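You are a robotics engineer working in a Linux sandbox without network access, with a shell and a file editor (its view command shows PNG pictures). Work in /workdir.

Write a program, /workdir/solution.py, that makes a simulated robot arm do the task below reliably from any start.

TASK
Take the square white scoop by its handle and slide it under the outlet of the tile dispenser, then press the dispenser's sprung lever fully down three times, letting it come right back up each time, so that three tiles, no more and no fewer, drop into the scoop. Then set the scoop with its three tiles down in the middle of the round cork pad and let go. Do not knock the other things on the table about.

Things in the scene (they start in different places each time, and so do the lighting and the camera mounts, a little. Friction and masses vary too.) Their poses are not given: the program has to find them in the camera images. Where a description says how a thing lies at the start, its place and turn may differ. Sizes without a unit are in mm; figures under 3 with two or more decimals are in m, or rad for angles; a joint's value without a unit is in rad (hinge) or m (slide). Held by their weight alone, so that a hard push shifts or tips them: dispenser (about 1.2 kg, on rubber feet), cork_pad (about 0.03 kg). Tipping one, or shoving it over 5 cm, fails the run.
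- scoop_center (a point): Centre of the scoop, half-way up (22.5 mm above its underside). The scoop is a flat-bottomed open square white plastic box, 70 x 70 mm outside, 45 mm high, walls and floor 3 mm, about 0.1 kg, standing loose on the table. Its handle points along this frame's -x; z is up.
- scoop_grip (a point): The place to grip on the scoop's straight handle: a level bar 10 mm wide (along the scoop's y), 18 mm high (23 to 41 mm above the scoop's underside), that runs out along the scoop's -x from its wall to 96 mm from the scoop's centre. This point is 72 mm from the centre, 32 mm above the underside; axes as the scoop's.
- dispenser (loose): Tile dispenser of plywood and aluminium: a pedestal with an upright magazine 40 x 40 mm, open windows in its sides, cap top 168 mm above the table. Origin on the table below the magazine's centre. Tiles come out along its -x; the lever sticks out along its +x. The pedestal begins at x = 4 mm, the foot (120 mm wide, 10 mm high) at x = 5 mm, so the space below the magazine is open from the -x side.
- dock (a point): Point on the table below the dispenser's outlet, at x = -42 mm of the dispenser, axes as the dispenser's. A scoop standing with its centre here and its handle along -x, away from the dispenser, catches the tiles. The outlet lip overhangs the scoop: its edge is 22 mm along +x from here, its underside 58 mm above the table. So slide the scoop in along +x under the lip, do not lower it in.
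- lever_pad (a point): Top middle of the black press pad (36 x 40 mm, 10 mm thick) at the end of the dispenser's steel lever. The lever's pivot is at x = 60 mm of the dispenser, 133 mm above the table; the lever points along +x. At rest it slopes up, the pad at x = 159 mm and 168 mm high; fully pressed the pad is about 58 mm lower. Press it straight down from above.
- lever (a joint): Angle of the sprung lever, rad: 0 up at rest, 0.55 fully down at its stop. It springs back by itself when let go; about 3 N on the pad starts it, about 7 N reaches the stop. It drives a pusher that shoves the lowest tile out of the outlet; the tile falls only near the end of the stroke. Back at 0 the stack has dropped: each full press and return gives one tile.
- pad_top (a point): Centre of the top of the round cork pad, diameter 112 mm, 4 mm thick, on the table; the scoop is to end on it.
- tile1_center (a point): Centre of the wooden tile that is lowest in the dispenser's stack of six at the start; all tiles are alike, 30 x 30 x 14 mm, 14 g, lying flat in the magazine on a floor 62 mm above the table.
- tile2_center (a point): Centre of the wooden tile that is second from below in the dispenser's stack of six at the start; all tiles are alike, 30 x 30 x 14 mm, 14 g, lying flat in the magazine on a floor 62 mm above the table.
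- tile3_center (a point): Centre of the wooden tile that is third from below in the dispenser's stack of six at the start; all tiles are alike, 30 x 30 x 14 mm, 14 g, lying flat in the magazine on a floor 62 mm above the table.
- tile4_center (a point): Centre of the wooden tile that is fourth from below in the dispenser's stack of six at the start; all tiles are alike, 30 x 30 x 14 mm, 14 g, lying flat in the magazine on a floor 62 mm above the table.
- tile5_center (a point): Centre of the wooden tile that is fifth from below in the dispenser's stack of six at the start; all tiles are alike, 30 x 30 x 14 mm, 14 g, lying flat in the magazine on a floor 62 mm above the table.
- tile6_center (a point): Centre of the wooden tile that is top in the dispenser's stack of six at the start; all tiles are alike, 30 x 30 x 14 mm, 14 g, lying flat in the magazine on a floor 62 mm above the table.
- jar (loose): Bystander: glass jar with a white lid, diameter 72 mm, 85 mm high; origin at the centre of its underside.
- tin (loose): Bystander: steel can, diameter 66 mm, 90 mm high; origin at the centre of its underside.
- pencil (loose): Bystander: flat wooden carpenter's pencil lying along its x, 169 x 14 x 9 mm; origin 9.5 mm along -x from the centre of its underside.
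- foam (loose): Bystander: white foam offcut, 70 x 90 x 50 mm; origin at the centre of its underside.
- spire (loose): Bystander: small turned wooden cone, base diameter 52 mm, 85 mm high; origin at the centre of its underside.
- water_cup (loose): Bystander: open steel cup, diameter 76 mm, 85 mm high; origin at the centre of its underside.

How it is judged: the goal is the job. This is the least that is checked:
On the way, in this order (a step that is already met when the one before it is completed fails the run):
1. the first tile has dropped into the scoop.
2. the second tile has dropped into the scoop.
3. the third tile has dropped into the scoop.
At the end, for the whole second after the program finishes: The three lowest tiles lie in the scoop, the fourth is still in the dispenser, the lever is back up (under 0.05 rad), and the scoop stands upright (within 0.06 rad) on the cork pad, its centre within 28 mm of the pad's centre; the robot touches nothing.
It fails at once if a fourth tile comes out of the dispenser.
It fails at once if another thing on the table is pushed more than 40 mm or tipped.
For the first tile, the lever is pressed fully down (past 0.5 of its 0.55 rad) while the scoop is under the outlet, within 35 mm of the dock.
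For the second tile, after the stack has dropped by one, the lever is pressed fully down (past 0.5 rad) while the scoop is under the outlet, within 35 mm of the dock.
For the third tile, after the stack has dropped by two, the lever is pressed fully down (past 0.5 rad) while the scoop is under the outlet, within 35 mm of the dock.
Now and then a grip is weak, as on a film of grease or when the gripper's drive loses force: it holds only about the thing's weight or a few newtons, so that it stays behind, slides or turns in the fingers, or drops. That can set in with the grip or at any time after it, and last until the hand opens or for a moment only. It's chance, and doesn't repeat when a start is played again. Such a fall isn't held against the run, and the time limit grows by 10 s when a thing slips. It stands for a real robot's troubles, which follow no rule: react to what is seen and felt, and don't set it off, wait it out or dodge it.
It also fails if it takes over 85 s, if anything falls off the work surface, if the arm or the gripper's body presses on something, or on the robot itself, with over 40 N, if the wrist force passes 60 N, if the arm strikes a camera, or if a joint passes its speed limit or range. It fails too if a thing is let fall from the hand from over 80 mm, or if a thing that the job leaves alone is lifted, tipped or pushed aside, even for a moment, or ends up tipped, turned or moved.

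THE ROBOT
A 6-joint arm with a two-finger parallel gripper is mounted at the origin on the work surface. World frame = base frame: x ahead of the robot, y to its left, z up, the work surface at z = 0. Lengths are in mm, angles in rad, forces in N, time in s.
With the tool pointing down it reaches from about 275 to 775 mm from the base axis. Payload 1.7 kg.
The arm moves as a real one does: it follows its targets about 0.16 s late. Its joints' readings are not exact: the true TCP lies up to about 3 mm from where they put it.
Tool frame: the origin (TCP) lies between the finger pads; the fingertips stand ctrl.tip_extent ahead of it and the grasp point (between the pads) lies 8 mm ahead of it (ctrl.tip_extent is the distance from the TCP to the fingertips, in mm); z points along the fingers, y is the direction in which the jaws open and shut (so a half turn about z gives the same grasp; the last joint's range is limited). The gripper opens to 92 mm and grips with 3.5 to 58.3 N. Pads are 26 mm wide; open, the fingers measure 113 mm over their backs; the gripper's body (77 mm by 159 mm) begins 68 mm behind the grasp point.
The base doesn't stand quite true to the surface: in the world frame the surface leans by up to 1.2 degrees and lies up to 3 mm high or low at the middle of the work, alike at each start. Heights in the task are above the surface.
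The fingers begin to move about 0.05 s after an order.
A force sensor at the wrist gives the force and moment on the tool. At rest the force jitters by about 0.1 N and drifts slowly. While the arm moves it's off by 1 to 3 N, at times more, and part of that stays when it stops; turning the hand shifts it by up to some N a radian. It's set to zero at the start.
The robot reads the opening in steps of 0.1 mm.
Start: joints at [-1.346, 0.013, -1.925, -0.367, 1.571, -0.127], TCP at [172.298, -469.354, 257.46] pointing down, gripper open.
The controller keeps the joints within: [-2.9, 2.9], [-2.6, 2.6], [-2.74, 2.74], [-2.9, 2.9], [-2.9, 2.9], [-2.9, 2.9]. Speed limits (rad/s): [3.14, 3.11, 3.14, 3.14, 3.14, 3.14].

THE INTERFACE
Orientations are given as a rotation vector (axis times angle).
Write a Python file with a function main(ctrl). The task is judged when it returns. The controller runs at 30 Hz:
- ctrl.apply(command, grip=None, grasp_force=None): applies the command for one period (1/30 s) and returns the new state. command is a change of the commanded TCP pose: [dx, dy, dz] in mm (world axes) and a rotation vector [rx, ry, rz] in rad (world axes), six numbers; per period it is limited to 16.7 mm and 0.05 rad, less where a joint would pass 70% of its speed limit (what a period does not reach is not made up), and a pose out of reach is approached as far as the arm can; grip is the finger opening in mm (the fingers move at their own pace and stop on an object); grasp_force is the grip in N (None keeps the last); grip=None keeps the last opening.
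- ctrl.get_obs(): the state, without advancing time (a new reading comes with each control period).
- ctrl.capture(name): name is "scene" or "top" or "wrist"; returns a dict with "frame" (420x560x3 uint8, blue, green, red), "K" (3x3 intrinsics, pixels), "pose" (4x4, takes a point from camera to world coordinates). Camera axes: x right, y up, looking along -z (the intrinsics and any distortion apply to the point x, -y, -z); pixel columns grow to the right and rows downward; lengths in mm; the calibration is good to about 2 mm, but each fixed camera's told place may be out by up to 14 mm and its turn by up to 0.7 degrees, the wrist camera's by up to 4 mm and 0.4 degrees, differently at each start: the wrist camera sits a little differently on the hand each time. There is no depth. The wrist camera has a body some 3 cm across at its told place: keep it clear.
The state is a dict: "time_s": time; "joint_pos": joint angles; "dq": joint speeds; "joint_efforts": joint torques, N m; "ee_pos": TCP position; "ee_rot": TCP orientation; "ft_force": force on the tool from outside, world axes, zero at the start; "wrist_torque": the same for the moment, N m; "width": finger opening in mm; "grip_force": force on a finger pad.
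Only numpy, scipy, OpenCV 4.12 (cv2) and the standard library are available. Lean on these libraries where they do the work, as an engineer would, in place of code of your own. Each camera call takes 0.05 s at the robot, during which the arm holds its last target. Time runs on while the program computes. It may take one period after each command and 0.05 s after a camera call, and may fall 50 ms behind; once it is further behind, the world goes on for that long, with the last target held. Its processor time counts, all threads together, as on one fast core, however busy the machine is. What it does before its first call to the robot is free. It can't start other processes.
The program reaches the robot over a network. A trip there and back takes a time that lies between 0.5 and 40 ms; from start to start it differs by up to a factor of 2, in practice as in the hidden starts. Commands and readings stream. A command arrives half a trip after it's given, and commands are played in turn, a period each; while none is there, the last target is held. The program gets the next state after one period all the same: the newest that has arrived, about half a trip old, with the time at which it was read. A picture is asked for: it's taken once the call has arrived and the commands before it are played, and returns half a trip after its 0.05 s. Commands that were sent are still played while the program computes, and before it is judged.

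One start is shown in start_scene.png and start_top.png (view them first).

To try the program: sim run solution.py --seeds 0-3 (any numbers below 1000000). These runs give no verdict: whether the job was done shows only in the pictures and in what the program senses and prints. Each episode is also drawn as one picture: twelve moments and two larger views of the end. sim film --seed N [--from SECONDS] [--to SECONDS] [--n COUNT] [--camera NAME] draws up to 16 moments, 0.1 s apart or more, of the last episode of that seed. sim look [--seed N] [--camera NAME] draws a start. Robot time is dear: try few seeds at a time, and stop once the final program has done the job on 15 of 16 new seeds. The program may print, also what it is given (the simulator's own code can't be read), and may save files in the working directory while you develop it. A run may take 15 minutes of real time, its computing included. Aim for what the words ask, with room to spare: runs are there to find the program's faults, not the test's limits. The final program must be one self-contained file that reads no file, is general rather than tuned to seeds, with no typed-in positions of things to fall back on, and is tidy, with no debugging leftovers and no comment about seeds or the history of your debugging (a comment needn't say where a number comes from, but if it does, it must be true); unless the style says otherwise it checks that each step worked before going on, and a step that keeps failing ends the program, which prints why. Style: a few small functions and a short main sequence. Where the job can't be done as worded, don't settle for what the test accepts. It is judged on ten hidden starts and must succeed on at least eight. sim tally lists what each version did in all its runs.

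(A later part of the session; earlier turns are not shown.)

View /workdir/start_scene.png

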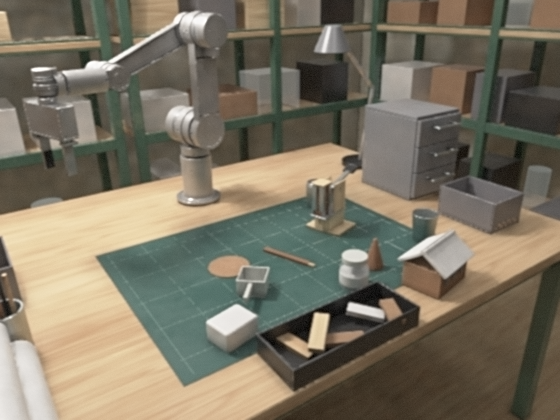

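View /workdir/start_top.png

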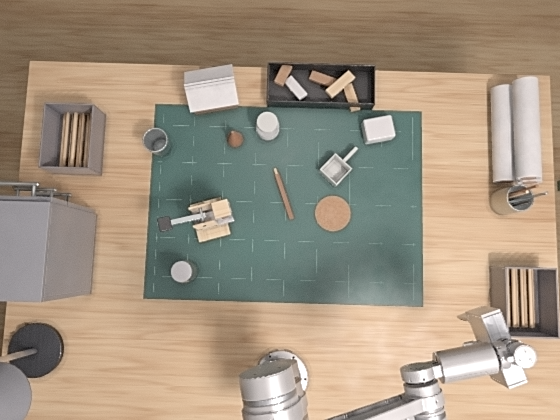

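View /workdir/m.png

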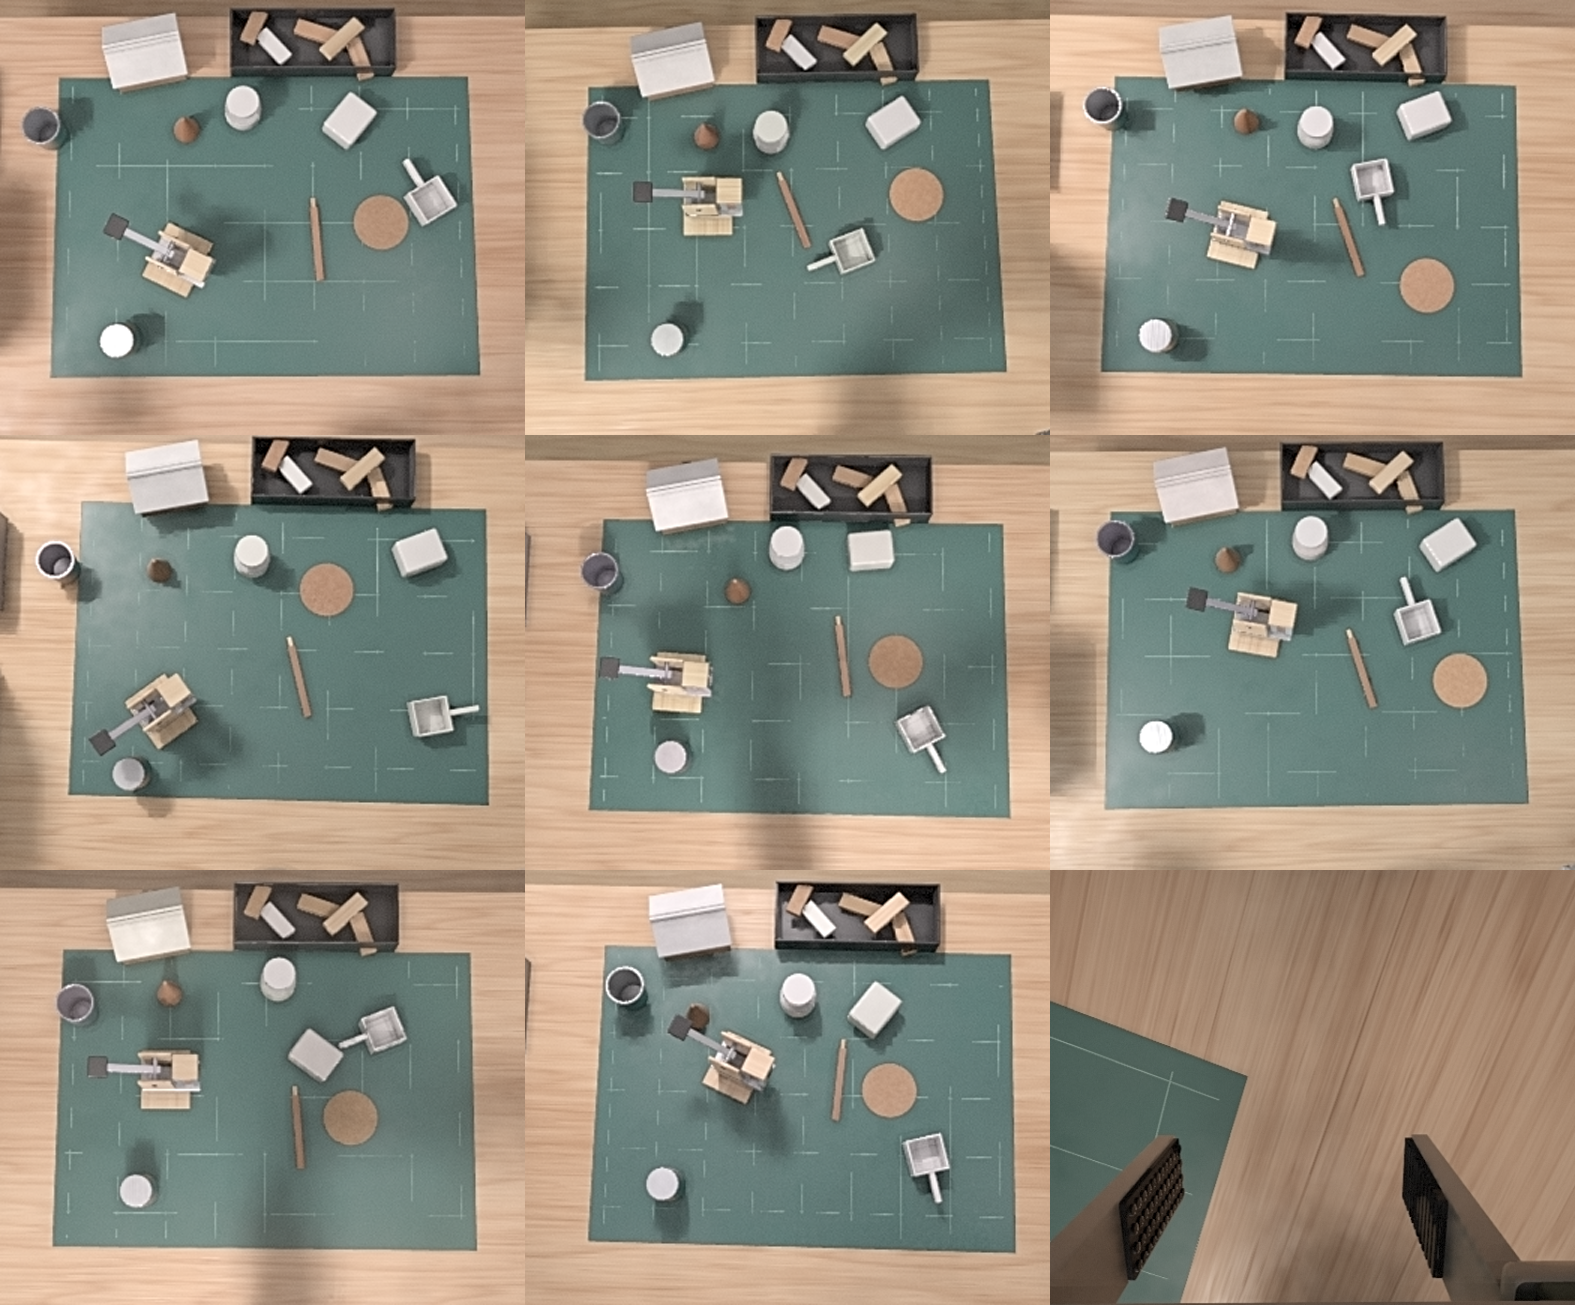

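```bash
cd /workdir; mkdir -p d; cat > probe.py <<'E'
import numpy as np, pickle, time
from scipy.spatial.transform import Rotation as R
np.set_printoptions(precision=3,suppress=True)
def main(ctrl):
    o=ctrl.get_obs(); print(o, ctrl.tip_extent); print(R.from_rotvec(o['ee_rot']).as_matrix())
    D=[]
    for n in ['top','scene','wrist']:
        c=ctrl.capture(n); print(n,c.keys(),c['K'],c['pose']); D.append((n,c,ctrl.get_obs()))
    P=np.array(o['ee_pos']); Q=R.from_rotvec(o['ee_rot'])
    def mv(p,q,n):
        nonlocal P,Q
        dp=np.array(p)-P; dr=(q*Q.inv()).as_rotvec()
        s=np.linspace(0,1,n+1); s=s*s*(3-2*s)
        for d in np.diff(s): ctrl.apply(np.r_[dp*d,dr*d])
        for i in range(12): o=ctrl.apply(np.zeros(6))
        P=np.array(p,float);Q=q
        print(p,o['ee_pos'],o['joint_pos'],o['ft_force'],o['wrist_torque'],(R.from_rotvec(o['ee_rot'])*q.inv()).as_rotvec(),o['time_s'])
        D.append(('wrist',ctrl.capture('wrist'),o))
    down=lambda a:R.from_euler('z',a)*R.from_euler('x',np.pi)
    m=Q.as_matrix(); y0=np.arctan2(m[1,0],m[0,0]); print(y0)
    mv([450,-200,280],down(y0+0.8),50)
    mv([450,0,280],down(y0+1.4),40)
    mv([420,120,280],down(y0+2.4),40)
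    mv([420,250,280],down(y0+2.4),40)
    mv([420,250,280],down(y0+1.4),40)
    pickle.dump(D,open('d/probe.pkl','wb'))
E
sim run probe.py --seeds 0
```

```text
seed 0: ran (10.77 s)
  peaks (forces smoothed over 0.04 s; joint_speed as a share of its limit): {'wrist_N': 0.69, 'joint_speed': 0.35}
  printed:
    {'time_s': 0.0, 'joint_pos': array([-1.346,  0.013, -1.926, -0.367,  1.571, -0.127]), 'dq': array([ 0.   , -0.   , -0.001, -0.001, -0.001, -0.   ]), 'joint_efforts': array([ -0.06 , -13.592,  15.424,  -3.169,  -0.01 ,   0.004]), 'ee_pos': array([ 172.241, -469.153,  256.98 ]), 'ee_rot': array([-2.575,  1.798,  0.001]), 'ft_force': array([0., 0., 0.]), 'wrist_torque': array([-0.   , -0.001,  0.   ]), 'grip_force': 0.0, 'width': 91.884} 19.0
    [[ 0.345 -0.939 -0.   ]
     [-0.939 -0.345  0.001]
     [-0.001 -0.    -1.   ]]
    top dict_keys(['frame', 'K', 'pose']) [[452.537   0.    276.638]
     [  0.    452.537 210.63 ]
     [  0.      0.      1.   ]] [[  -0.013    0.993   -0.121  331.741]
     [  -1.      -0.012    0.013   48.178]
     [   0.011    0.121    0.993 1382.922]
     [   0.       0.       0.       1.   ]]
    scene dict_keys(['frame', 'K', 'pose']) [[481.31    0.    281.84 ]
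     [  0.    481.31  207.445]
     [  0.      0.      1.   ]] [[   0.561   -0.346    0.752 1509.501]
     [   0.828    0.23    -0.511 -658.153]
     [   0.004    0.91     0.415  703.051]
     [   0.       0.       0.       1.   ]]
    wrist dict_keys(['frame', 'K', 'pose']) [[441.19    0.    285.957]
     [  0.    441.19  209.628]
     [  0.      0.      1.   ]] [[  -0.939    0.334    0.088  185.321]
     [  -0.345   -0.908   -0.238 -539.455]
     [   0.      -0.254    0.967  400.362]
     [   0.       0.       0.       1.   ]]
    -1.2189590756556257
    [450, -200, 280] [ 449.548 -200.49   280.684] [-0.548 -0.038 -1.899 -0.292  1.571 -0.129] [-0.737  0.365 -0.516] [0.008 0.02  0.011] [-0.001 -0.001 -0.001] 2.2333
    [450, 0, 280] [450.072  -0.589 280.504] [-0.142 -0.178 -2.023 -0.276  1.571 -0.322] [-0.891 -0.364 -0.142] [-0.005  0.02   0.008] [-0.    -0.001 -0.001] 4.025
    [420, 120, 280] [419.871 119.554 280.539] [ 0.132 -0.224 -2.06  -0.265  1.572 -1.049] [-0.568 -0.905 -0.213] [-0.012  0.019  0.01 ] [ 0.001 -0.001 -0.001] 5.8167
    [420, 250, 280] [420.029 249.596 280.565] [ 0.406 -0.049 -1.91  -0.29   1.572 -0.775] [-0.428 -0.994 -0.328] [-0.015  0.016  0.012] [ 0.001 -0.001 -0.001] 7.6167
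    [420, 250, 280] [420.078 249.827 280.468] [ 0.407 -0.049 -1.909 -0.291  1.571  0.226] [-0.884 -0.359  0.154] [-0.     0.015  0.001] [ 0.    -0.001  0.   ] 9.4083
seed 0 drawn, picture: /workdir/pics/film_1_0.png
1 run
```

```bash
cd /workdir; python3 -c "
import cv2,numpy as np,pickle
from scipy.spatial.transform import Rotation as R
np.set_printoptions(precision=3,suppress=True)
D=pickle.load(open('d/probe.pkl','rb'))
for n,c,o in D[2:]:
  T=np.eye(4);T[:3,:3]=R.from_rotvec(o['ee_rot']).as_matrix();T[:3,3]=o['ee_pos'];print(np.linalg.inv(T)@c['pose'])
ims=[d[1]['frame'] for d in D[3:]]+[D[1][1]['frame']]
cv2.imwrite('m.png',np.vstack([np.hstack(ims[i:i+3]) for i in (0,3)]))"
```

View /workdir/m.png

```text
[[   0.       0.968    0.252   70.338]
 [   1.      -0.      -0.      11.936]
 [  -0.       0.252   -0.968 -143.49 ]
 [   0.       0.       0.       1.   ]]
[[   0.       0.968    0.252   70.353]
 [   1.      -0.      -0.      11.917]
 [  -0.       0.252   -0.968 -143.509]
 [   0.       0.       0.       1.   ]]
[[   0.       0.968    0.252   70.326]
 [   1.      -0.      -0.      11.936]
 [  -0.       0.252   -0.968 -143.497]
 [   0.       0.       0.       1.   ]]
[[   0.       0.968    0.252   70.327]
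 [   1.      -0.      -0.      11.936]
 [  -0.       0.252   -0.968 -143.491]
 [   0.       0.       0.       1.   ]]
[[   0.       0.968    0.252   70.329]
 [   1.      -0.      -0.      11.947]
 [  -0.       0.252   -0.968 -143.528]
 [   0.       0.       0.       1.   ]]
[[   0.       0.968    0.252   70.328]
 [   1.      -0.      -0.      11.934]
 [  -0.       0.252   -0.968 -143.504]
 [   0.       0.       0.       1.   ]]
```

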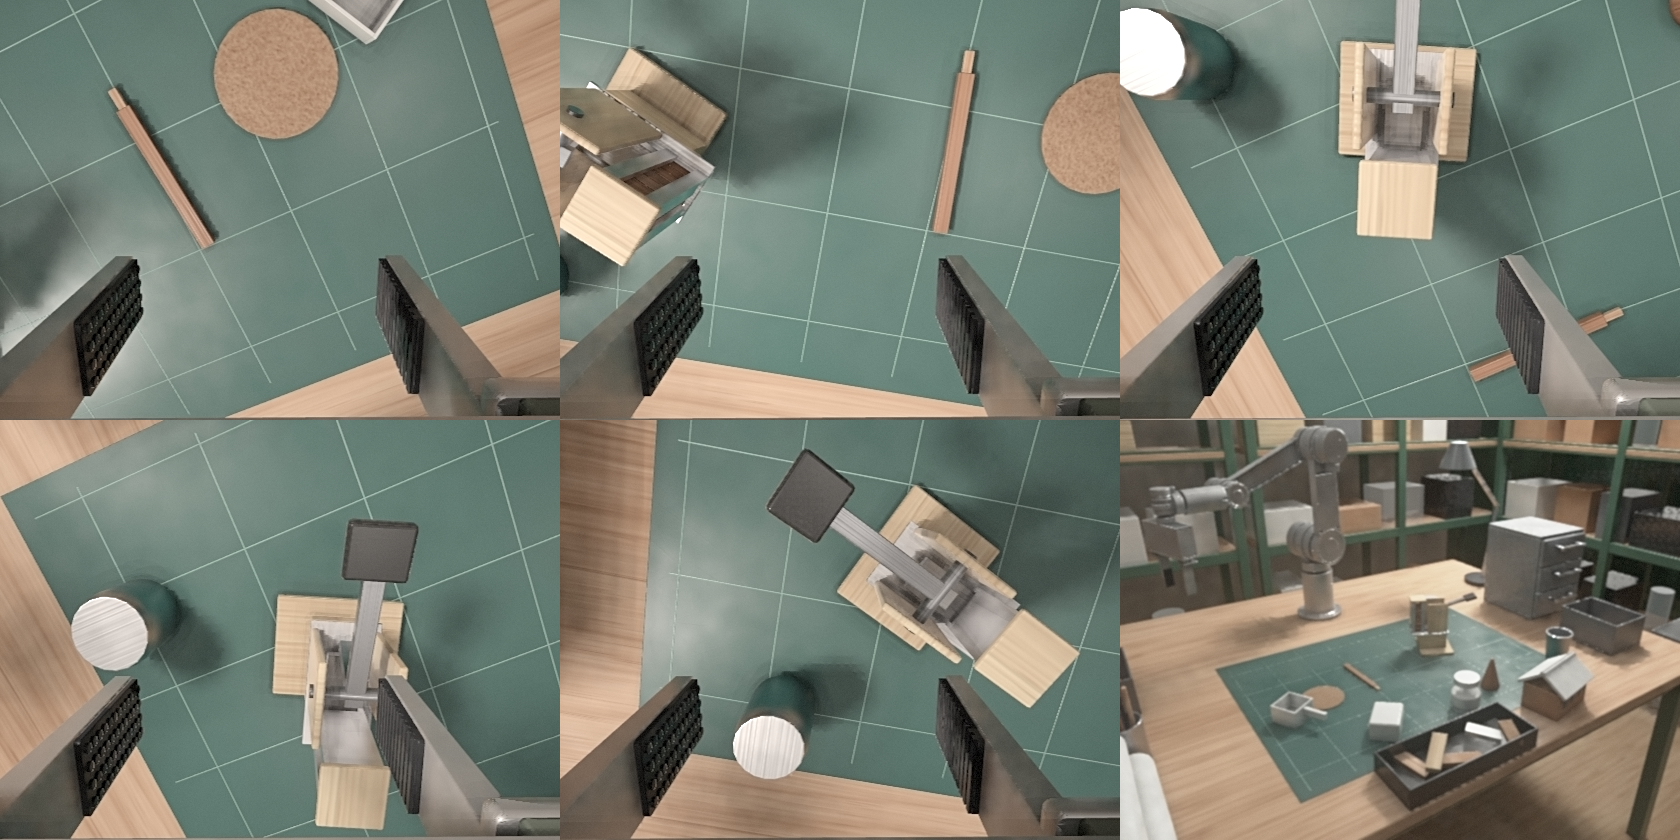

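```bash
cd /workdir; for s in $(seq 8 23); do sim look --seed $s --camera top >/dev/null; done; 
cat > vis.py <<'E'
import cv2
import numpy as np
from scipy.ndimage import map_coordinates
from scipy.optimize import least_squares
from scipy.spatial.transform import Rotation

def place(pose, points):
    """World coordinates of points given in the frame pose = (x, y, z, yaw)."""
    return Rotation.from_euler("z", pose[3]).apply(points) + pose[:3]

def project(shot, points):
    local = (points - shot["pose"][:3, 3]) @ shot["pose"][:3, :3] * [1, -1, -1]
    pixels = local @ shot["K"].T
    return pixels[..., :2] / pixels[..., 2:]

def plan_view(shot, centre, half, cell):
    """The picture laid on the level plane through centre; rows run along x, columns along y."""
    n = int(2 * half / cell) + 1
    corners = np.float32([[0, 0], [n, 0], [n, n], [0, n]])
    world = centre + np.c_[corners[:, ::-1] * cell - half, np.zeros(4)]
    warp = cv2.getPerspectiveTransform(np.float32(project(shot, world)), corners)
    return cv2.warpPerspective(shot["frame"], warp, (n, n), borderValue=(0, 128, 0))

def colours(image):
    b, g, r = cv2.split(image.astype(np.float32))
    level = (b + g + r) / 3 + 10
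    ramp = lambda value, low, high: np.clip((value - low) / (high - low), 0, 1)
    mat = ramp((g - r) / level, 0.06, 0.16)
    wood = ramp((r - b) / level, 0.14, 0.26)
    grey = (1 - mat) * (1 - wood)
    return {"mat": mat, "wood": wood, "white": grey * ramp(level, 90, 150), "black": grey * ramp(level, 140, 105)}

def box(x0, x1, half):
    return lambda x, y: (x >= x0) & (x <= x1) & (abs(y) <= half)
def disc(radius):
    return lambda x, y: np.hypot(x, y) <= radius
def ring(outer, inner):
    return lambda x, y: outer(x, y) & ~inner(x, y)

SCOOP=dict(height=45,size=105,patches=[("white",1,ring(box(-35,35,35),box(-27,27,27))),("white",1,box(-94,-40,4)),
  ("white",-1,ring(box(-90,-46,22),box(-90,-46,11))),("white",-1,ring(box(-48,48,48),box(-40,40,40)))])
CORK=dict(height=4,size=70,patches=[("wood",2,disc(54)),("wood",-2,ring(disc(68),disc(58)))])
DISP=dict(height=168,size=195,patches=[("wood",.75,box(-21,21,21)),("black",1,box(143,175,18)),("white",.25,box(75,135,5)),("mat",0,box(110,135,30)),
  ("black",-1,ring(box(133,187,30),box(139,181,24)))])

def search(shot, model, centre, half, cell, yaws):
    half = half + model["size"]
    maps = colours(plan_view(shot, centre + [0, 0, model["height"]], half, cell))
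    k = int(model["size"] / cell)
    u, v = np.mgrid[-k:k + 1, -k:k + 1] * cell
    best = (-np.inf, None)
    for yaw in yaws:
        x, y = u * np.cos(yaw) + v * np.sin(yaw), v * np.cos(yaw) - u * np.sin(yaw)
        kernels = {}
        for colour, weight, shape in model["patches"]:
            inside = shape(x, y)
            kernels[colour] = kernels.get(colour, 0) + np.float32(weight * inside / inside.sum())
        score = sum(cv2.matchTemplate(maps[c], kernel, cv2.TM_CCORR) for c, kernel in kernels.items())
        _, peak, _, (col, row) = cv2.minMaxLoc(score)
        if peak > best[0]:
            best = peak, np.r_[centre + [(row + k) * cell - half, (col + k) * cell - half, 0], yaw]
    return best
E
cat > t1.py <<'E'
from vis import *
import pickle,time
np.set_printoptions(precision=2,suppress=True)
s=pickle.load(open('d/probe.pkl','rb'))[0][1]
out=[]
for i in list(range(1,9))+list(range(11,27)):
    s['frame']=cv2.imread(f'pics/look_{i}.png'); im=s['frame'].copy(); t=time.process_time();L=[]
    for m,ys in((SCOOP,np.arange(-np.pi,np.pi,.1)),(CORK,[0]),(DISP,np.arange(-np.pi,np.pi,.08))):
        sc,p=search(s,m,np.array([500.,0,0]),420,3,ys); L+=[round(sc,2),p[[0,1,3]]]
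        a,b=project(s,place(p,[[0,0,m['height']],[-90 if m is SCOOP else 159 if m is DISP else 1,0,m['height']]])).astype(int)
        cv2.line(im,a,b,(0,0,255));cv2.circle(im,a,2,(255,0,0))
    print(i,*L,round(time.process_time()-t,2)); out.append(im[50:320,110:460])
cv2.imwrite('m.png',np.vstack([np.hstack(out[i:i+4]) for i in range(8,24,4)]))
E
python3 t1.py
```

View /workdir/m.png

```text
1 1.76 [ 572.   -330.     -2.64] 1.97 [ 538. -238.    0.] 1.68 [449.   129.     1.18] 0.39
2 1.89 [ 473.   -120.     -1.24] 1.98 [ 595. -262.    0.] 1.79 [575.   114.     1.58] 0.38
3 1.94 [ 620.   -114.      0.16] 1.94 [ 406. -226.    0.] 1.84 [572.   411.    -1.78] 0.39
4 1.88 [ 410.   -324.      1.76] 1.96 [ 679. -130.    0.] 1.82 [236.   204.     0.62] 0.38
5 1.84 [ 386.   -252.      0.46] 1.96 [ 529. -217.    0.] 1.58 [488.  174.    1.5] 0.37
6 1.89 [ 602.   -204.     -2.84] 1.94 [ 487. -295.    0.] 1.62 [599.    63.     1.42] 0.38
7 1.87 [ 659.   -240.     -1.24] 1.94 [ 484. -172.    0.] 1.5 [566.   150.     1.58] 0.38
8 1.88 [ 407.   -264.      0.26] 1.94 [ 541. -205.    0.] 1.7 [566.   63.    1.1] 0.38
11 1.91 [ 587.   -318.     -1.14] 1.94 [ 448. -190.    0.] 1.74 [503.    78.     1.74] 0.38
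12 1.92 [ 596.   -171.     -3.14] 1.96 [ 508. -181.    0.] 1.8 [590.  126.    1.9] 0.37
13 1.85 [ 650.   -282.     -1.04] 1.93 [ 373. -217.    0.] 1.46 [ 833.   -279.      1.02] 0.38
14 1.88 [ 425.   -375.      0.26] 1.96 [ 520. -331.    0.] 1.66 [482.    18.     1.26] 0.38
15 1.37 [629.   276.    -1.74] 1.96 [ 664. -259.    0.] 1.61 [590.   207.     1.34] 0.38
16 1.82 [ 566.   -306.     -2.24] 1.93 [ 445. -277.    0.] 1.57 [251.  396.   -1.3] 0.38
17 1.93 [ 329.   -294.      1.86] 1.96 [ 649. -205.    0.] 1.54 [ 875.   -390.      1.34] 0.38
18 1.14 [587.   117.    -2.14] 1.93 [ 385. -298.    0.] 1.54 [821.    87.    -1.14] 0.38
19 1.34 [551.   234.    -1.24] 1.91 [ 583. -199.    0.] 1.61 [548.  168.    1.9] 0.38
20 1.82 [ 608.   -264.     -2.64] 1.96 [ 484. -211.    0.] 1.76 [488.  417.   -1.3] 0.38
21 1.89 [ 674.   -261.     -1.44] 1.95 [ 505. -202.    0.] 1.48 [ 854.   -309.      1.18] 0.38
22 1.73 [ 548.   -174.     -0.74] 1.92 [ 484. -286.    0.] 1.52 [809.   117.    -1.14] 0.38
23 1.54 [ 563.   -291.      2.66] 1.9 [ 385. -250.    0.] 1.51 [ 863.   -273.      1.26] 0.38
24 1.91 [ 620.   -219.     -1.84] 1.97 [ 427. -295.    0.] 1.7 [812.   129.     2.86] 0.38
25 1.9 [ 554.   -234.      2.76] 1.97 [ 436. -154.    0.] 1.78 [440.   420.    -1.22] 0.39
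26 1.43 [617.   270.    -1.74] 1.91 [ 346. -301.    0.] 1.52 [ 845.   -297.      1.18] 0.38
```

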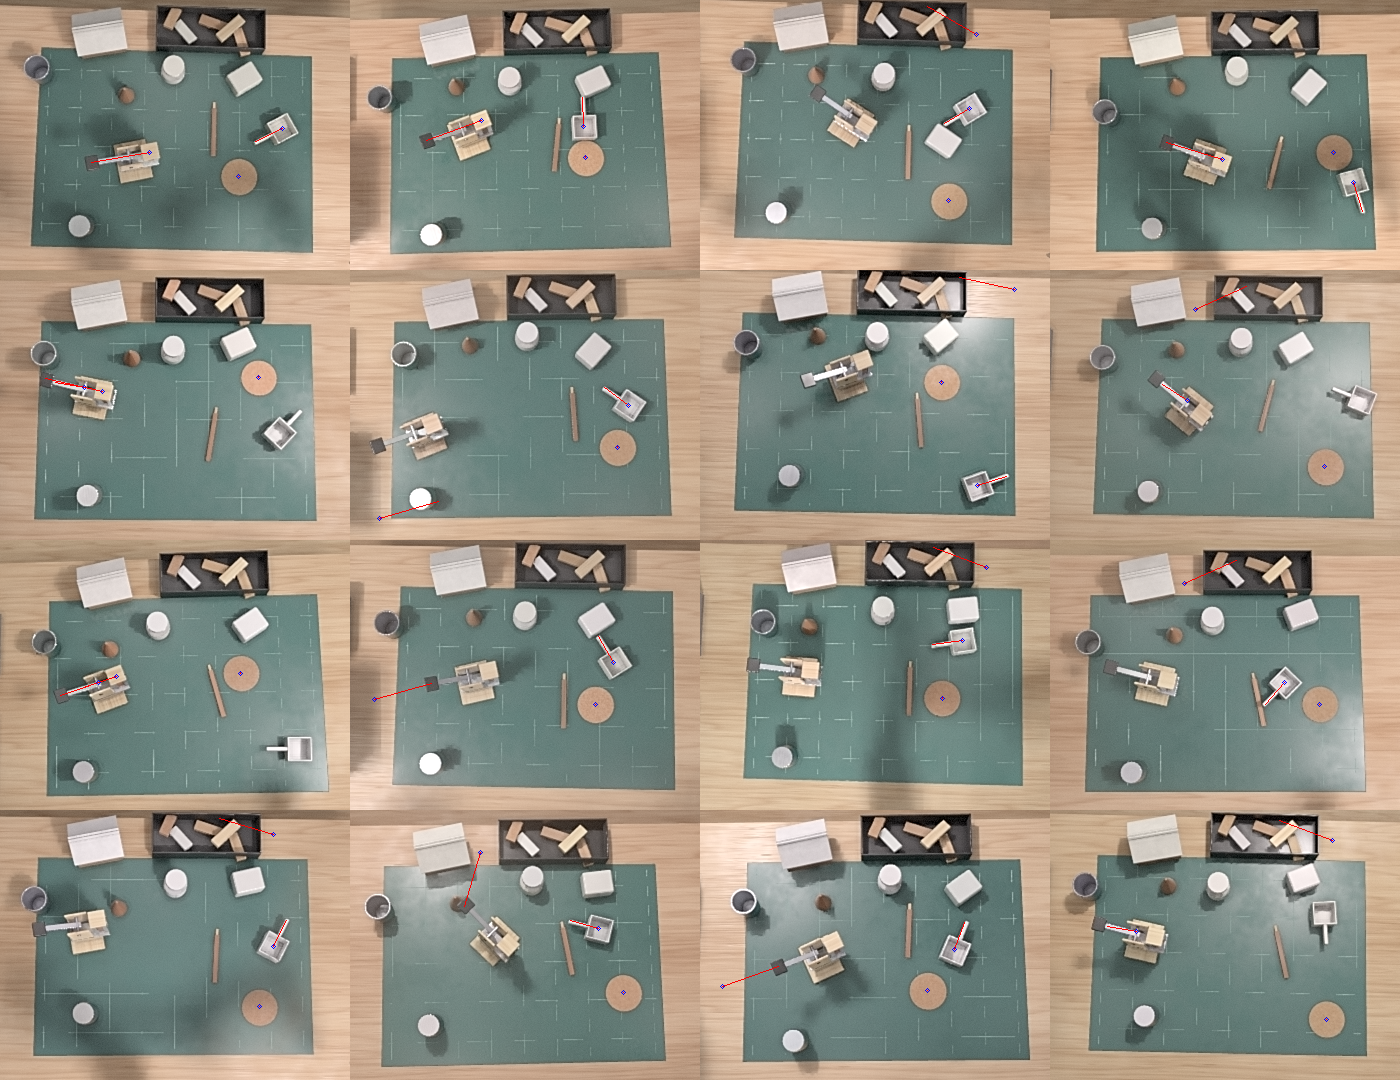

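```bash
cd /workdir; cat > t2.py <<'E'
from vis import *
out=[]
for i in (15,17,18,19,23,26):
    im=cv2.imread(f'pics/look_{i}.png')[50:320,110:460]
    b,g,r=cv2.split(im.astype(np.float32)); l=(b+g+r)/3
    f=lambda a:cv2.cvtColor(np.clip(a,0,255).astype(np.uint8),cv2.COLOR_GRAY2BGR)
    c=colours(im)
    out.append(np.hstack([im,f((g-r)*6+60),f(c['white']*255),f(c['black']*255),f(c['wood']*255)]))
    print(i,im[100:250:30,305].tolist())
cv2.imwrite('m.png',np.vstack(out))
E
python3 t2.py
```

View /workdir/m.png

```text
15 [[151, 155, 134], [166, 169, 155], [174, 177, 164], [181, 185, 168], [144, 148, 125]]
17 [[150, 153, 136], [137, 140, 122], [152, 157, 134], [153, 158, 134], [145, 150, 124]]
18 [[190, 194, 188], [233, 233, 243], [160, 164, 154], [138, 143, 129], [124, 130, 112]]
19 [[129, 134, 105], [143, 147, 124], [154, 158, 139], [158, 162, 144], [240, 241, 241]]
23 [[122, 129, 113], [133, 138, 118], [129, 135, 118], [120, 127, 118], [120, 126, 118]]
26 [[152, 156, 141], [137, 142, 123], [129, 134, 113], [115, 121, 95], [115, 120, 98]]
```

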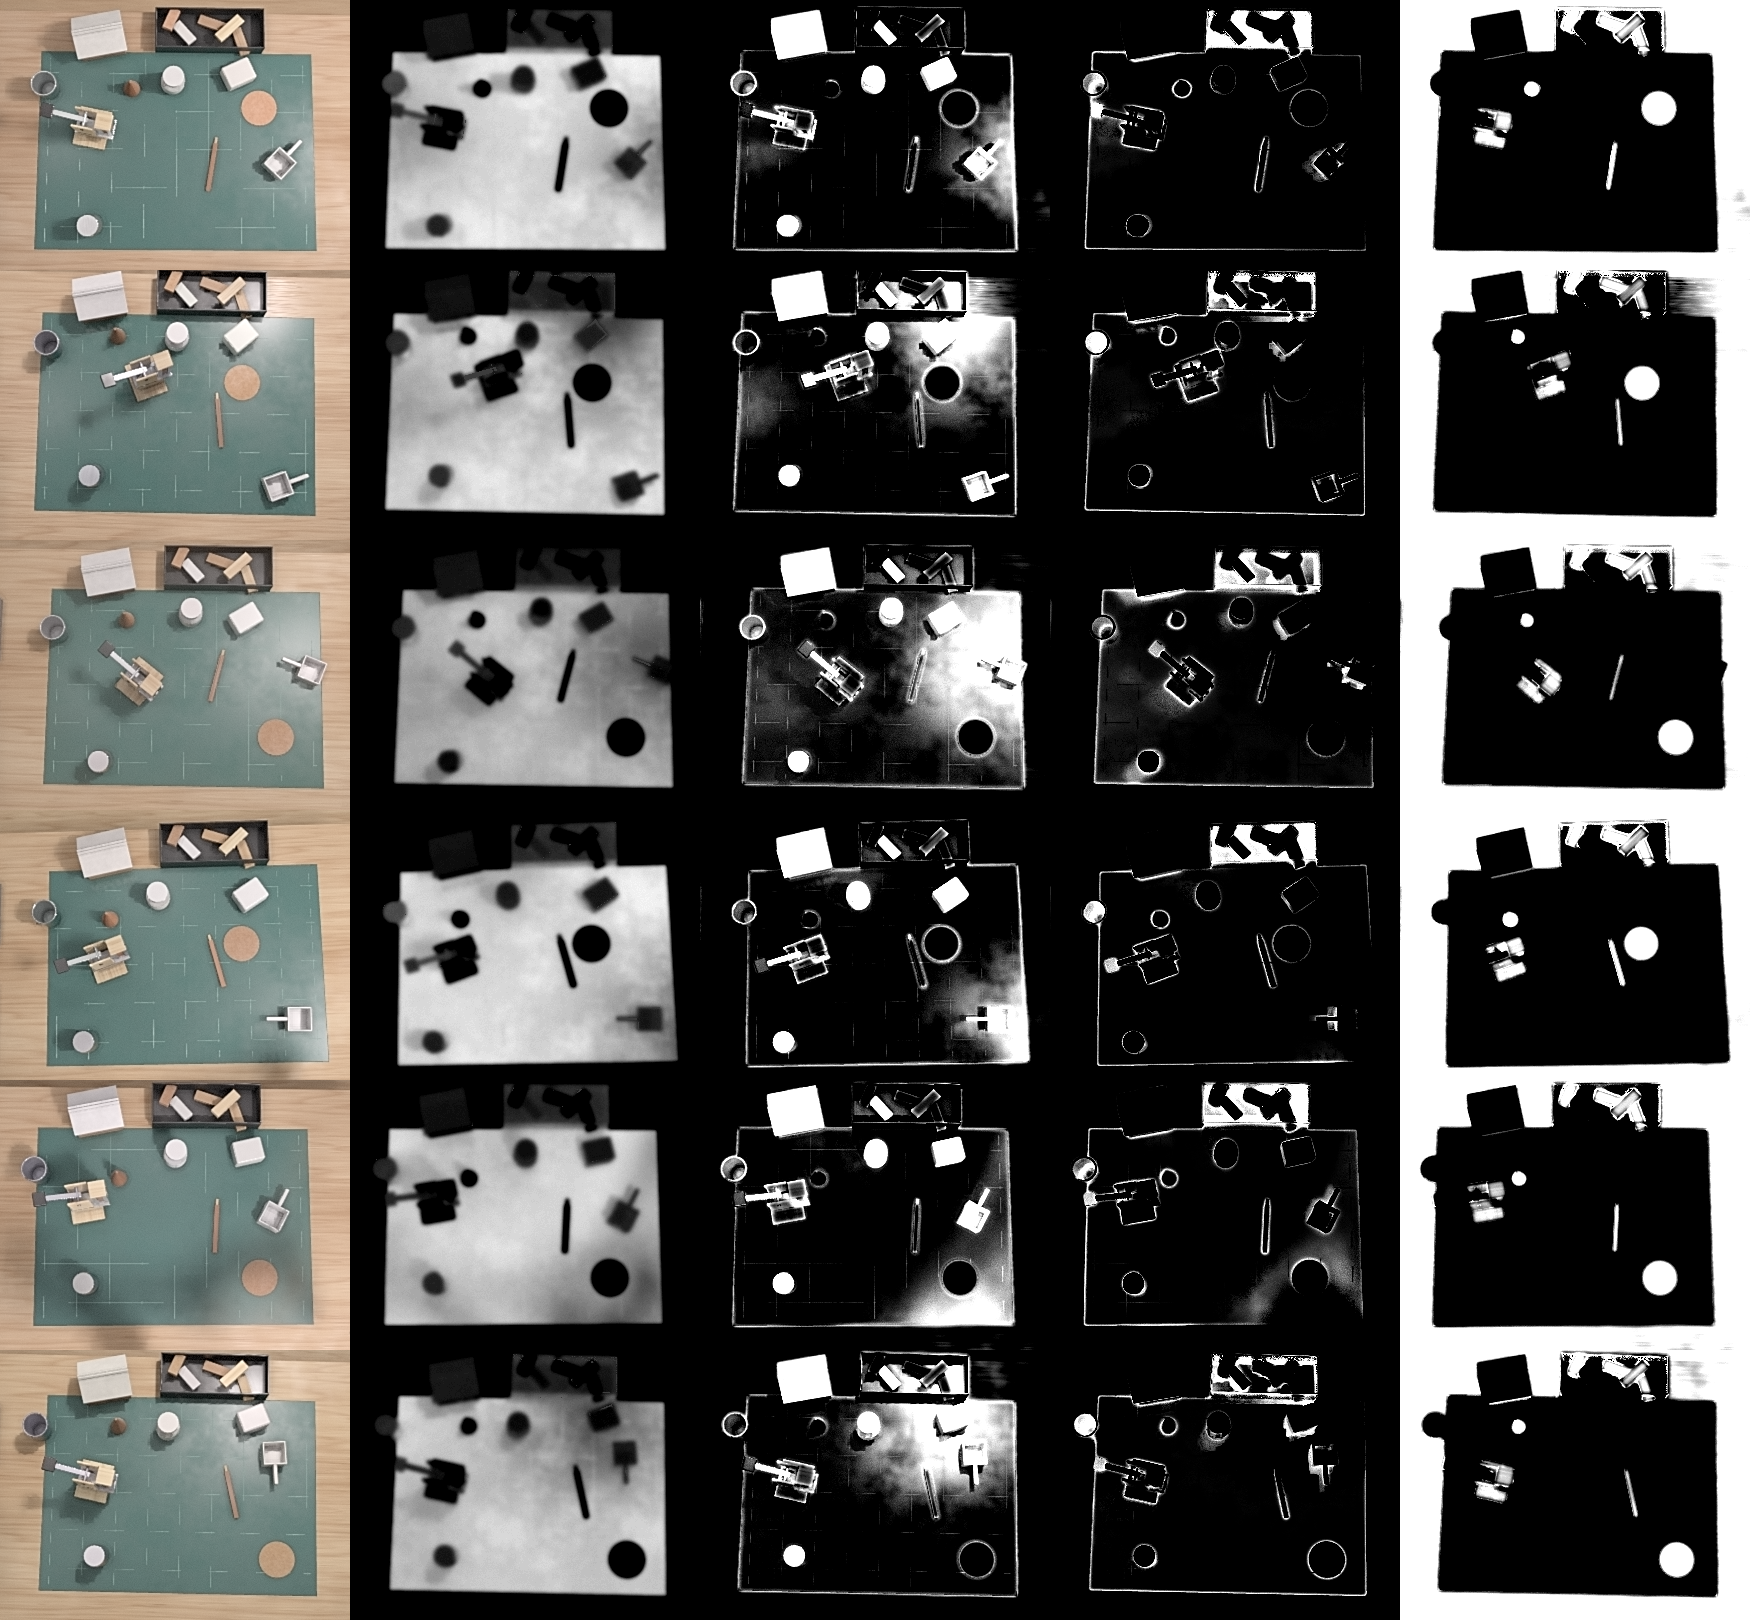

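```bash
cd /workdir; cat > t3.py <<'E'
from vis import *
import pickle
np.set_printoptions(precision=1,suppress=True)
D=pickle.load(open('d/probe.pkl','rb'))
S={3:(D[5][1],(1120,0)),4:(D[6][1],(0,420)),5:(D[7][1],(560,420))}
pts={'cap++':{3:(1360,160),4:(321,764),5:(975,664)},'cap+-':{3:(1437,162),4:(390,767),5:(1022,609)},'cap--':{3:(1432,239),4:(381,829),5:(1078,654)},'cap-+':{3:(1357,236),4:(316,824),5:(1031,707)},
'pad++':{4:(347,519),5:(766,505)},'pad+-':{4:(418,522),5:(807,449)},'pad--':{4:(409,583),5:(855,488)},'pad-+':{4:(342,579),5:(815,542)},
'foot++':{3:(1340,40),4:(277,595),5:(838,592)},'foot+-':{3:(1476,48),4:(404,602),5:(917,485)},'foot--':{3:(1467,161),5:(1000,548)},'foot-+':{3:(1339,154),4:(273,693),5:(920,650)}}
X={}
for k,v in pts.items():
    r=least_squares(lambda p:np.concatenate([project(S[i][0],p)-np.subtract(u,S[i][1]) for i,u in v.items()]),[450,150,100]);X[k]=r.x;print(k,r.x,r.fun)
c=np.mean([X[k] for k in X if 'cap' in k],0);p=np.mean([X[k] for k in X if 'pad' in k],0);a=np.arctan2(*(p-c)[1::-1]);print(c,a)
for k in X: print(k,Rotation.from_euler('z',-a).apply(X[k]-c)+[0,0,168])
E
python3 t3.py
```

```text
cap++ [419.  156.5 168. ] [-0.2 -0.5 -0.6 -0.3  1.1 -0.2]
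cap+- [459.2 139.4 171.7] [-1.9 -0.7 -1.4  0.6  1.8 -2.4]
cap-- [438.8  97.5 171. ] [-3.1 -1.  -1.  -0.4  3.2 -2.5]
cap-+ [398.5 114.8 168. ] [-0.3 -0.7 -1.6  0.7  1.1 -1.4]
pad++ [488.5 295.1 170.8] [ 0.  -0.1  0.   0.1]
pad+- [522.2 278.  173.6] [-2.3  2.6 -1.1 -3.1]
pad-- [506.7 249.  178. ] [-1.3  1.6 -0.7 -1.9]
pad-+ [473.9 265.1 173.4] [-0.1  0.1 -0.1 -0.2]
foot++ [421.7 245.3  12. ] [-0.4 -0.1 -0.5  0.4  0.2 -1. ]
foot+- [529.3 193.7  14.9] [-0.5 -0.3 -1.2  1.1  0.2 -1.7]
foot-- [488.5 100.1  -3.7] [-0.8 -0.1  0.4 -0.6]
foot-+ [379.1 154.8   9.8] [-0.4 -0.6 -0.9 -0.1  1.3 -0.6]
[428.9 127.  169.7] 1.1261306083917817
cap++ [ 22.3  21.6 166.3]
cap+- [ 24.2 -22.1 170. ]
cap-- [-22.4 -21.7 169.3]
cap-+ [-24.1  22.2 166.3]
pad++ [177.4  18.4 169.1]
pad+- [176.4 -19.4 171.9]
pad-- [143.6 -17.8 176.4]
pad-+ [144.   18.7 171.7]
foot++ [103.7  57.3  10.3]
foot+- [103.4 -62.   13.2]
foot-- [  1.3 -65.4  -5.4]
foot-+ [ 3.7 56.9  8.1]
```

```bash
cd /workdir; cat > vis.py <<'E'
from collections import namedtuple

import cv2
import numpy as np
from scipy.ndimage import map_coordinates
from scipy.optimize import least_squares
from scipy.spatial.transform import Rotation

def outline(*corners):
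    """Points every 2 mm along a path of corners, each with the path's direction."""
    rows = []
    for a, b in zip(np.float64(corners[:-1]), np.float64(corners[1:])):
        length = np.linalg.norm(b - a)
        count = round(length / 2)
        rows += [np.r_[a + (b - a) * (i + 0.5) / count, (b - a) / length] for i in range(count)]
    return np.array(rows)

def rectangle(x0, x1, half, z0, z1):
    return outline((x0, -half, z0), (x1, -half, z1), (x1, half, z1), (x0, half, z0), (x0, -half, z0))

Model = namedtuple("Model", "name height edges wooden")
SCOOP = Model("scoop", 45, np.vstack([
    outline((-35, -6, 45), (-35, -35, 45), (35, -35, 45), (35, 35, 45), (-35, 35, 45), (-35, 6, 45)),
    outline((-36, 5, 41), (-96, 5, 41), (-96, -5, 41), (-36, -5, 41))]), False)
CORK = Model("cork pad", 4, outline(*[(56 * np.cos(a), 56 * np.sin(a), 4) for a in np.linspace(0, 2 * np.pi, 89)]), True)
DISPENSER = Model("dispenser", 168, np.vstack([
    rectangle(-23, 23, 22, 168, 168), rectangle(142, 176, 20, 163, 173),
    outline((85, 7, 143), (140, 7, 158)), outline((85, -7, 143), (140, -7, 158))]), True)

def place(pose, points):
    """World coordinates of points given in the frame pose = (x, y, z, yaw)."""
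    return Rotation.from_euler("z", pose[3]).apply(points) + pose[:3]

def project(shot, points):
    local = (points - shot["pose"][:3, 3]) @ shot["pose"][:3, :3] * [1, -1, -1]
    pixels = local @ shot["K"].T
    return pixels[..., :2] / pixels[..., 2:]

def plan_view(shot, centre, half, cell):
    """The picture laid on the level plane through centre; rows run along x, columns along y."""
    n = int(2 * half / cell) + 1
    corners = np.float32([[0, 0], [n, 0], [n, n], [0, n]])
    world = centre + np.c_[corners[:, ::-1] * cell - half, np.zeros(4)]
    warp = cv2.getPerspectiveTransform(np.float32(project(shot, world)), corners)
    return cv2.warpPerspective(shot["frame"], warp, (n, n), borderMode=cv2.BORDER_REPLICATE).astype(np.float32)

def mat_area(view):
    green = np.uint8(view[..., 1] - view[..., 2] > 3)
    border = max(cv2.findContours(green, cv2.RETR_EXTERNAL, cv2.CHAIN_APPROX_SIMPLE)[0], key=cv2.contourArea)
    return cv2.fillConvexPoly(np.zeros_like(green), cv2.convexHull(border), 1)

def search(shot, model, centre, half, cell, yaws, mat=True):
    k = int(np.hypot(*model.edges[:, :2].T).max() / cell) + 2
    half = half + k * cell
    view = plan_view(shot, centre + [0, 0, model.height], half, cell)
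    red = cv2.GaussianBlur(view[..., 2], (0, 0), 0.6)
    slope = (cv2.Sobel(red, -1, 0, 1) + 1j * cv2.Sobel(red, -1, 1, 0)) / 8
    field = slope ** 2 / (abs(slope) ** 2 + 8 ** 2)
    field = cv2.GaussianBlur(np.dstack([field.real, field.imag]), (0, 0), 0.7)
    tint = cv2.blur(view, (int(30 / cell),) * 2)
    fits = ((tint[..., 2] - tint[..., 0] > 25) == model.wooden) & (tint[...,1]-tint[...,2]<10) & (mat_area(view) > 0)
    best = (-np.inf, None)
    for yaw in yaws:
        turn = Rotation.from_euler("z", yaw)
        rows, cols = (np.rint(turn.apply(model.edges[:, :3])[:, :2] / cell).astype(int) + k).T
        normal = -(turn.apply(model.edges[:, 3:]) @ [1, 1j, 0]) ** 2 / len(rows)
        kernel = np.zeros((2 * k + 1, 2 * k + 1, 2), np.float32)
        np.add.at(kernel, (rows, cols), np.c_[normal.real, normal.imag])
        score = cv2.matchTemplate(field, kernel, cv2.TM_CCORR) * fits[k:-k, k:-k]
        ALL.append((yaw,score))
        _, peak, _, (col, row) = cv2.minMaxLoc(score)
        if peak > best[0]:
            best = peak, np.r_[centre + [(row + k) * cell - half, (col + k) * cell - half, 0], yaw],(row,col)
    return best
ALL=[]
E
cat > t1.py <<'E'
from vis import *
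import pickle,time
cv2.setNumThreads(1)
np.set_printoptions(precision=2,suppress=True)
s=pickle.load(open('d/probe.pkl','rb'))[0][1]
out=[]
for i in list(range(1,9))+list(range(11,27)):
    s['frame']=cv2.imread(f'pics/look_{i}.png'); im=s['frame'].copy(); t=time.process_time();L=[]
    for m,ys in ((SCOOP,np.arange(-np.pi,np.pi,.06)),(CORK,[0]),(DISPENSER,np.arange(-np.pi,np.pi,.04))):
        ALL.clear()
        sc,p,(r,c)=search(s,m,np.array([500.,0,0]),420,3,ys)
        sec=0
        for y,S in ALL:
            if abs(np.angle(np.exp(1j*(y-p[3]))))<.5: S[max(0,r-15):r+15,max(0,c-15):c+15]=0
            sec=max(sec,S.max())
        L+=[round(sc,2),round(float(sec),2),p[[0,1,3]]]
        a,b=project(s,place(p,[[0,0,m.height],[-90 if m is SCOOP else 159 if m is DISPENSER else 1,0,m.height]])).astype(int)
        cv2.line(im,a,b,(0,0,255));cv2.circle(im,a,2,(255,0,0))
    print(i,*L,round(time.process_time()-t,2)); out.append(im[50:320,110:460])
cv2.imwrite('m.png',np.vstack([np.hstack(out[i:i+4]) for i in range(0,24,4)]))
E
python3 t1.py
```

View /workdir/m.png

```text
1 0.66 0.44 [ 575.  -336.    -2.6] 0.83 0.22 [ 536. -237.    0.] 0.55 0.25 [437.  132.    1.1] 1.51
2 0.74 0.53 [ 473.   -120.     -1.22] 0.85 0.22 [ 596. -261.    0.] 0.54 0.3 [572.   114.     1.58] 1.54
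3 0.73 0.5 [ 620.   -114.      0.16] 0.87 0.25 [ 407. -225.    0.] 0.57 0.29 [497.  102.    1.3] 1.51
4 0.71 0.58 [ 413.   -327.      1.72] 0.85 0.23 [ 680. -129.    0.] 0.54 0.26 [458.   171.     2.22] 1.56
5 0.68 0.4 [ 389.   -252.      0.46] 0.72 0.26 [ 527. -216.    0.] 0.57 0.29 [485.  177.    1.5] 1.59
6 0.71 0.48 [ 602.   -207.     -2.84] 0.89 0.25 [ 488. -297.    0.] 0.56 0.31 [593.    63.     1.38] 1.63
7 0.67 0.47 [ 659.   -240.     -1.22] 0.75 0.19 [ 485. -174.    0.] 0.52 0.29 [563.   150.     1.58] 1.61
8 0.73 0.52 [ 407.   -267.      0.22] 0.86 0.31 [ 542. -204.    0.] 0.54 0.27 [569.    63.     1.14] 1.59
11 0.76 0.45 [ 590.  -318.    -1.1] 0.82 0.2 [ 449. -189.    0.] 0.48 0.26 [506.    78.     1.78] 1.6
12 0.75 0.42 [ 596.   -171.     -3.14] 0.83 0.21 [ 506. -183.    0.] 0.56 0.34 [593.   129.     1.94] 1.61
13 0.7 0.47 [ 653.   -288.     -1.04] 0.81 0.22 [ 374. -219.    0.] 0.5 0.32 [581.    33.     1.02] 1.6
14 0.72 0.53 [ 428.   -375.      0.22] 0.79 0.24 [ 521. -333.    0.] 0.52 0.3 [476.    21.     1.22] 1.64
15 0.73 0.54 [ 482.   -306.      2.38] 0.88 0.25 [ 662. -258.    0.] 0.54 0.27 [590.   204.     1.38] 1.61
16 0.71 0.41 [ 569.   -309.     -2.18] 0.84 0.26 [ 443. -279.    0.] 0.41 0.29 [506.   261.     1.98] 1.61
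17 0.76 0.47 [ 329.  -294.     1.9] 0.81 0.16 [ 650. -204.    0.] 0.58 0.33 [677.    42.     1.94] 1.62
18 0.63 0.42 [ 581. -408.   -2.] 0.72 0.12 [ 383. -300.    0.] 0.45 0.21 [524.   75.    0.9] 1.63
19 0.72 0.46 [ 347.   -360.     -1.58] 0.83 0.2 [ 584. -201.    0.] 0.54 0.32 [551.   171.     1.94] 1.64
20 0.68 0.48 [ 608.   -270.     -2.54] 0.89 0.22 [ 485. -210.    0.] 0.55 0.31 [563.   108.     1.78] 1.66
21 0.69 0.42 [ 674.   -264.     -1.46] 0.78 0.25 [ 506. -201.    0.] 0.53 0.31 [566.  186.    1.5] 1.65
22 0.74 0.5 [ 548.  -177.    -0.8] 0.6 0.17 [ 485. -288.    0.] 0.46 0.24 [539.   168.     1.34] 1.66
23 0.69 0.45 [ 566.   -291.      2.62] 0.68 0.18 [ 383. -252.    0.] 0.54 0.29 [626.   222.     1.78] 1.7
24 0.73 0.42 [ 620.   -219.     -1.82] 0.87 0.24 [ 428. -294.    0.] 0.45 0.24 [551.    57.     0.78] 1.72
25 0.73 0.51 [ 554.   -234.      2.74] 0.86 0.19 [ 434. -156.    0.] 0.62 0.37 [560.   126.     2.02] 1.7
26 0.7 0.51 [ 668.   -297.      0.04] 0.81 0.19 [ 347. -300.    0.] 0.52 0.25 [575.   201.     1.34] 1.65
```

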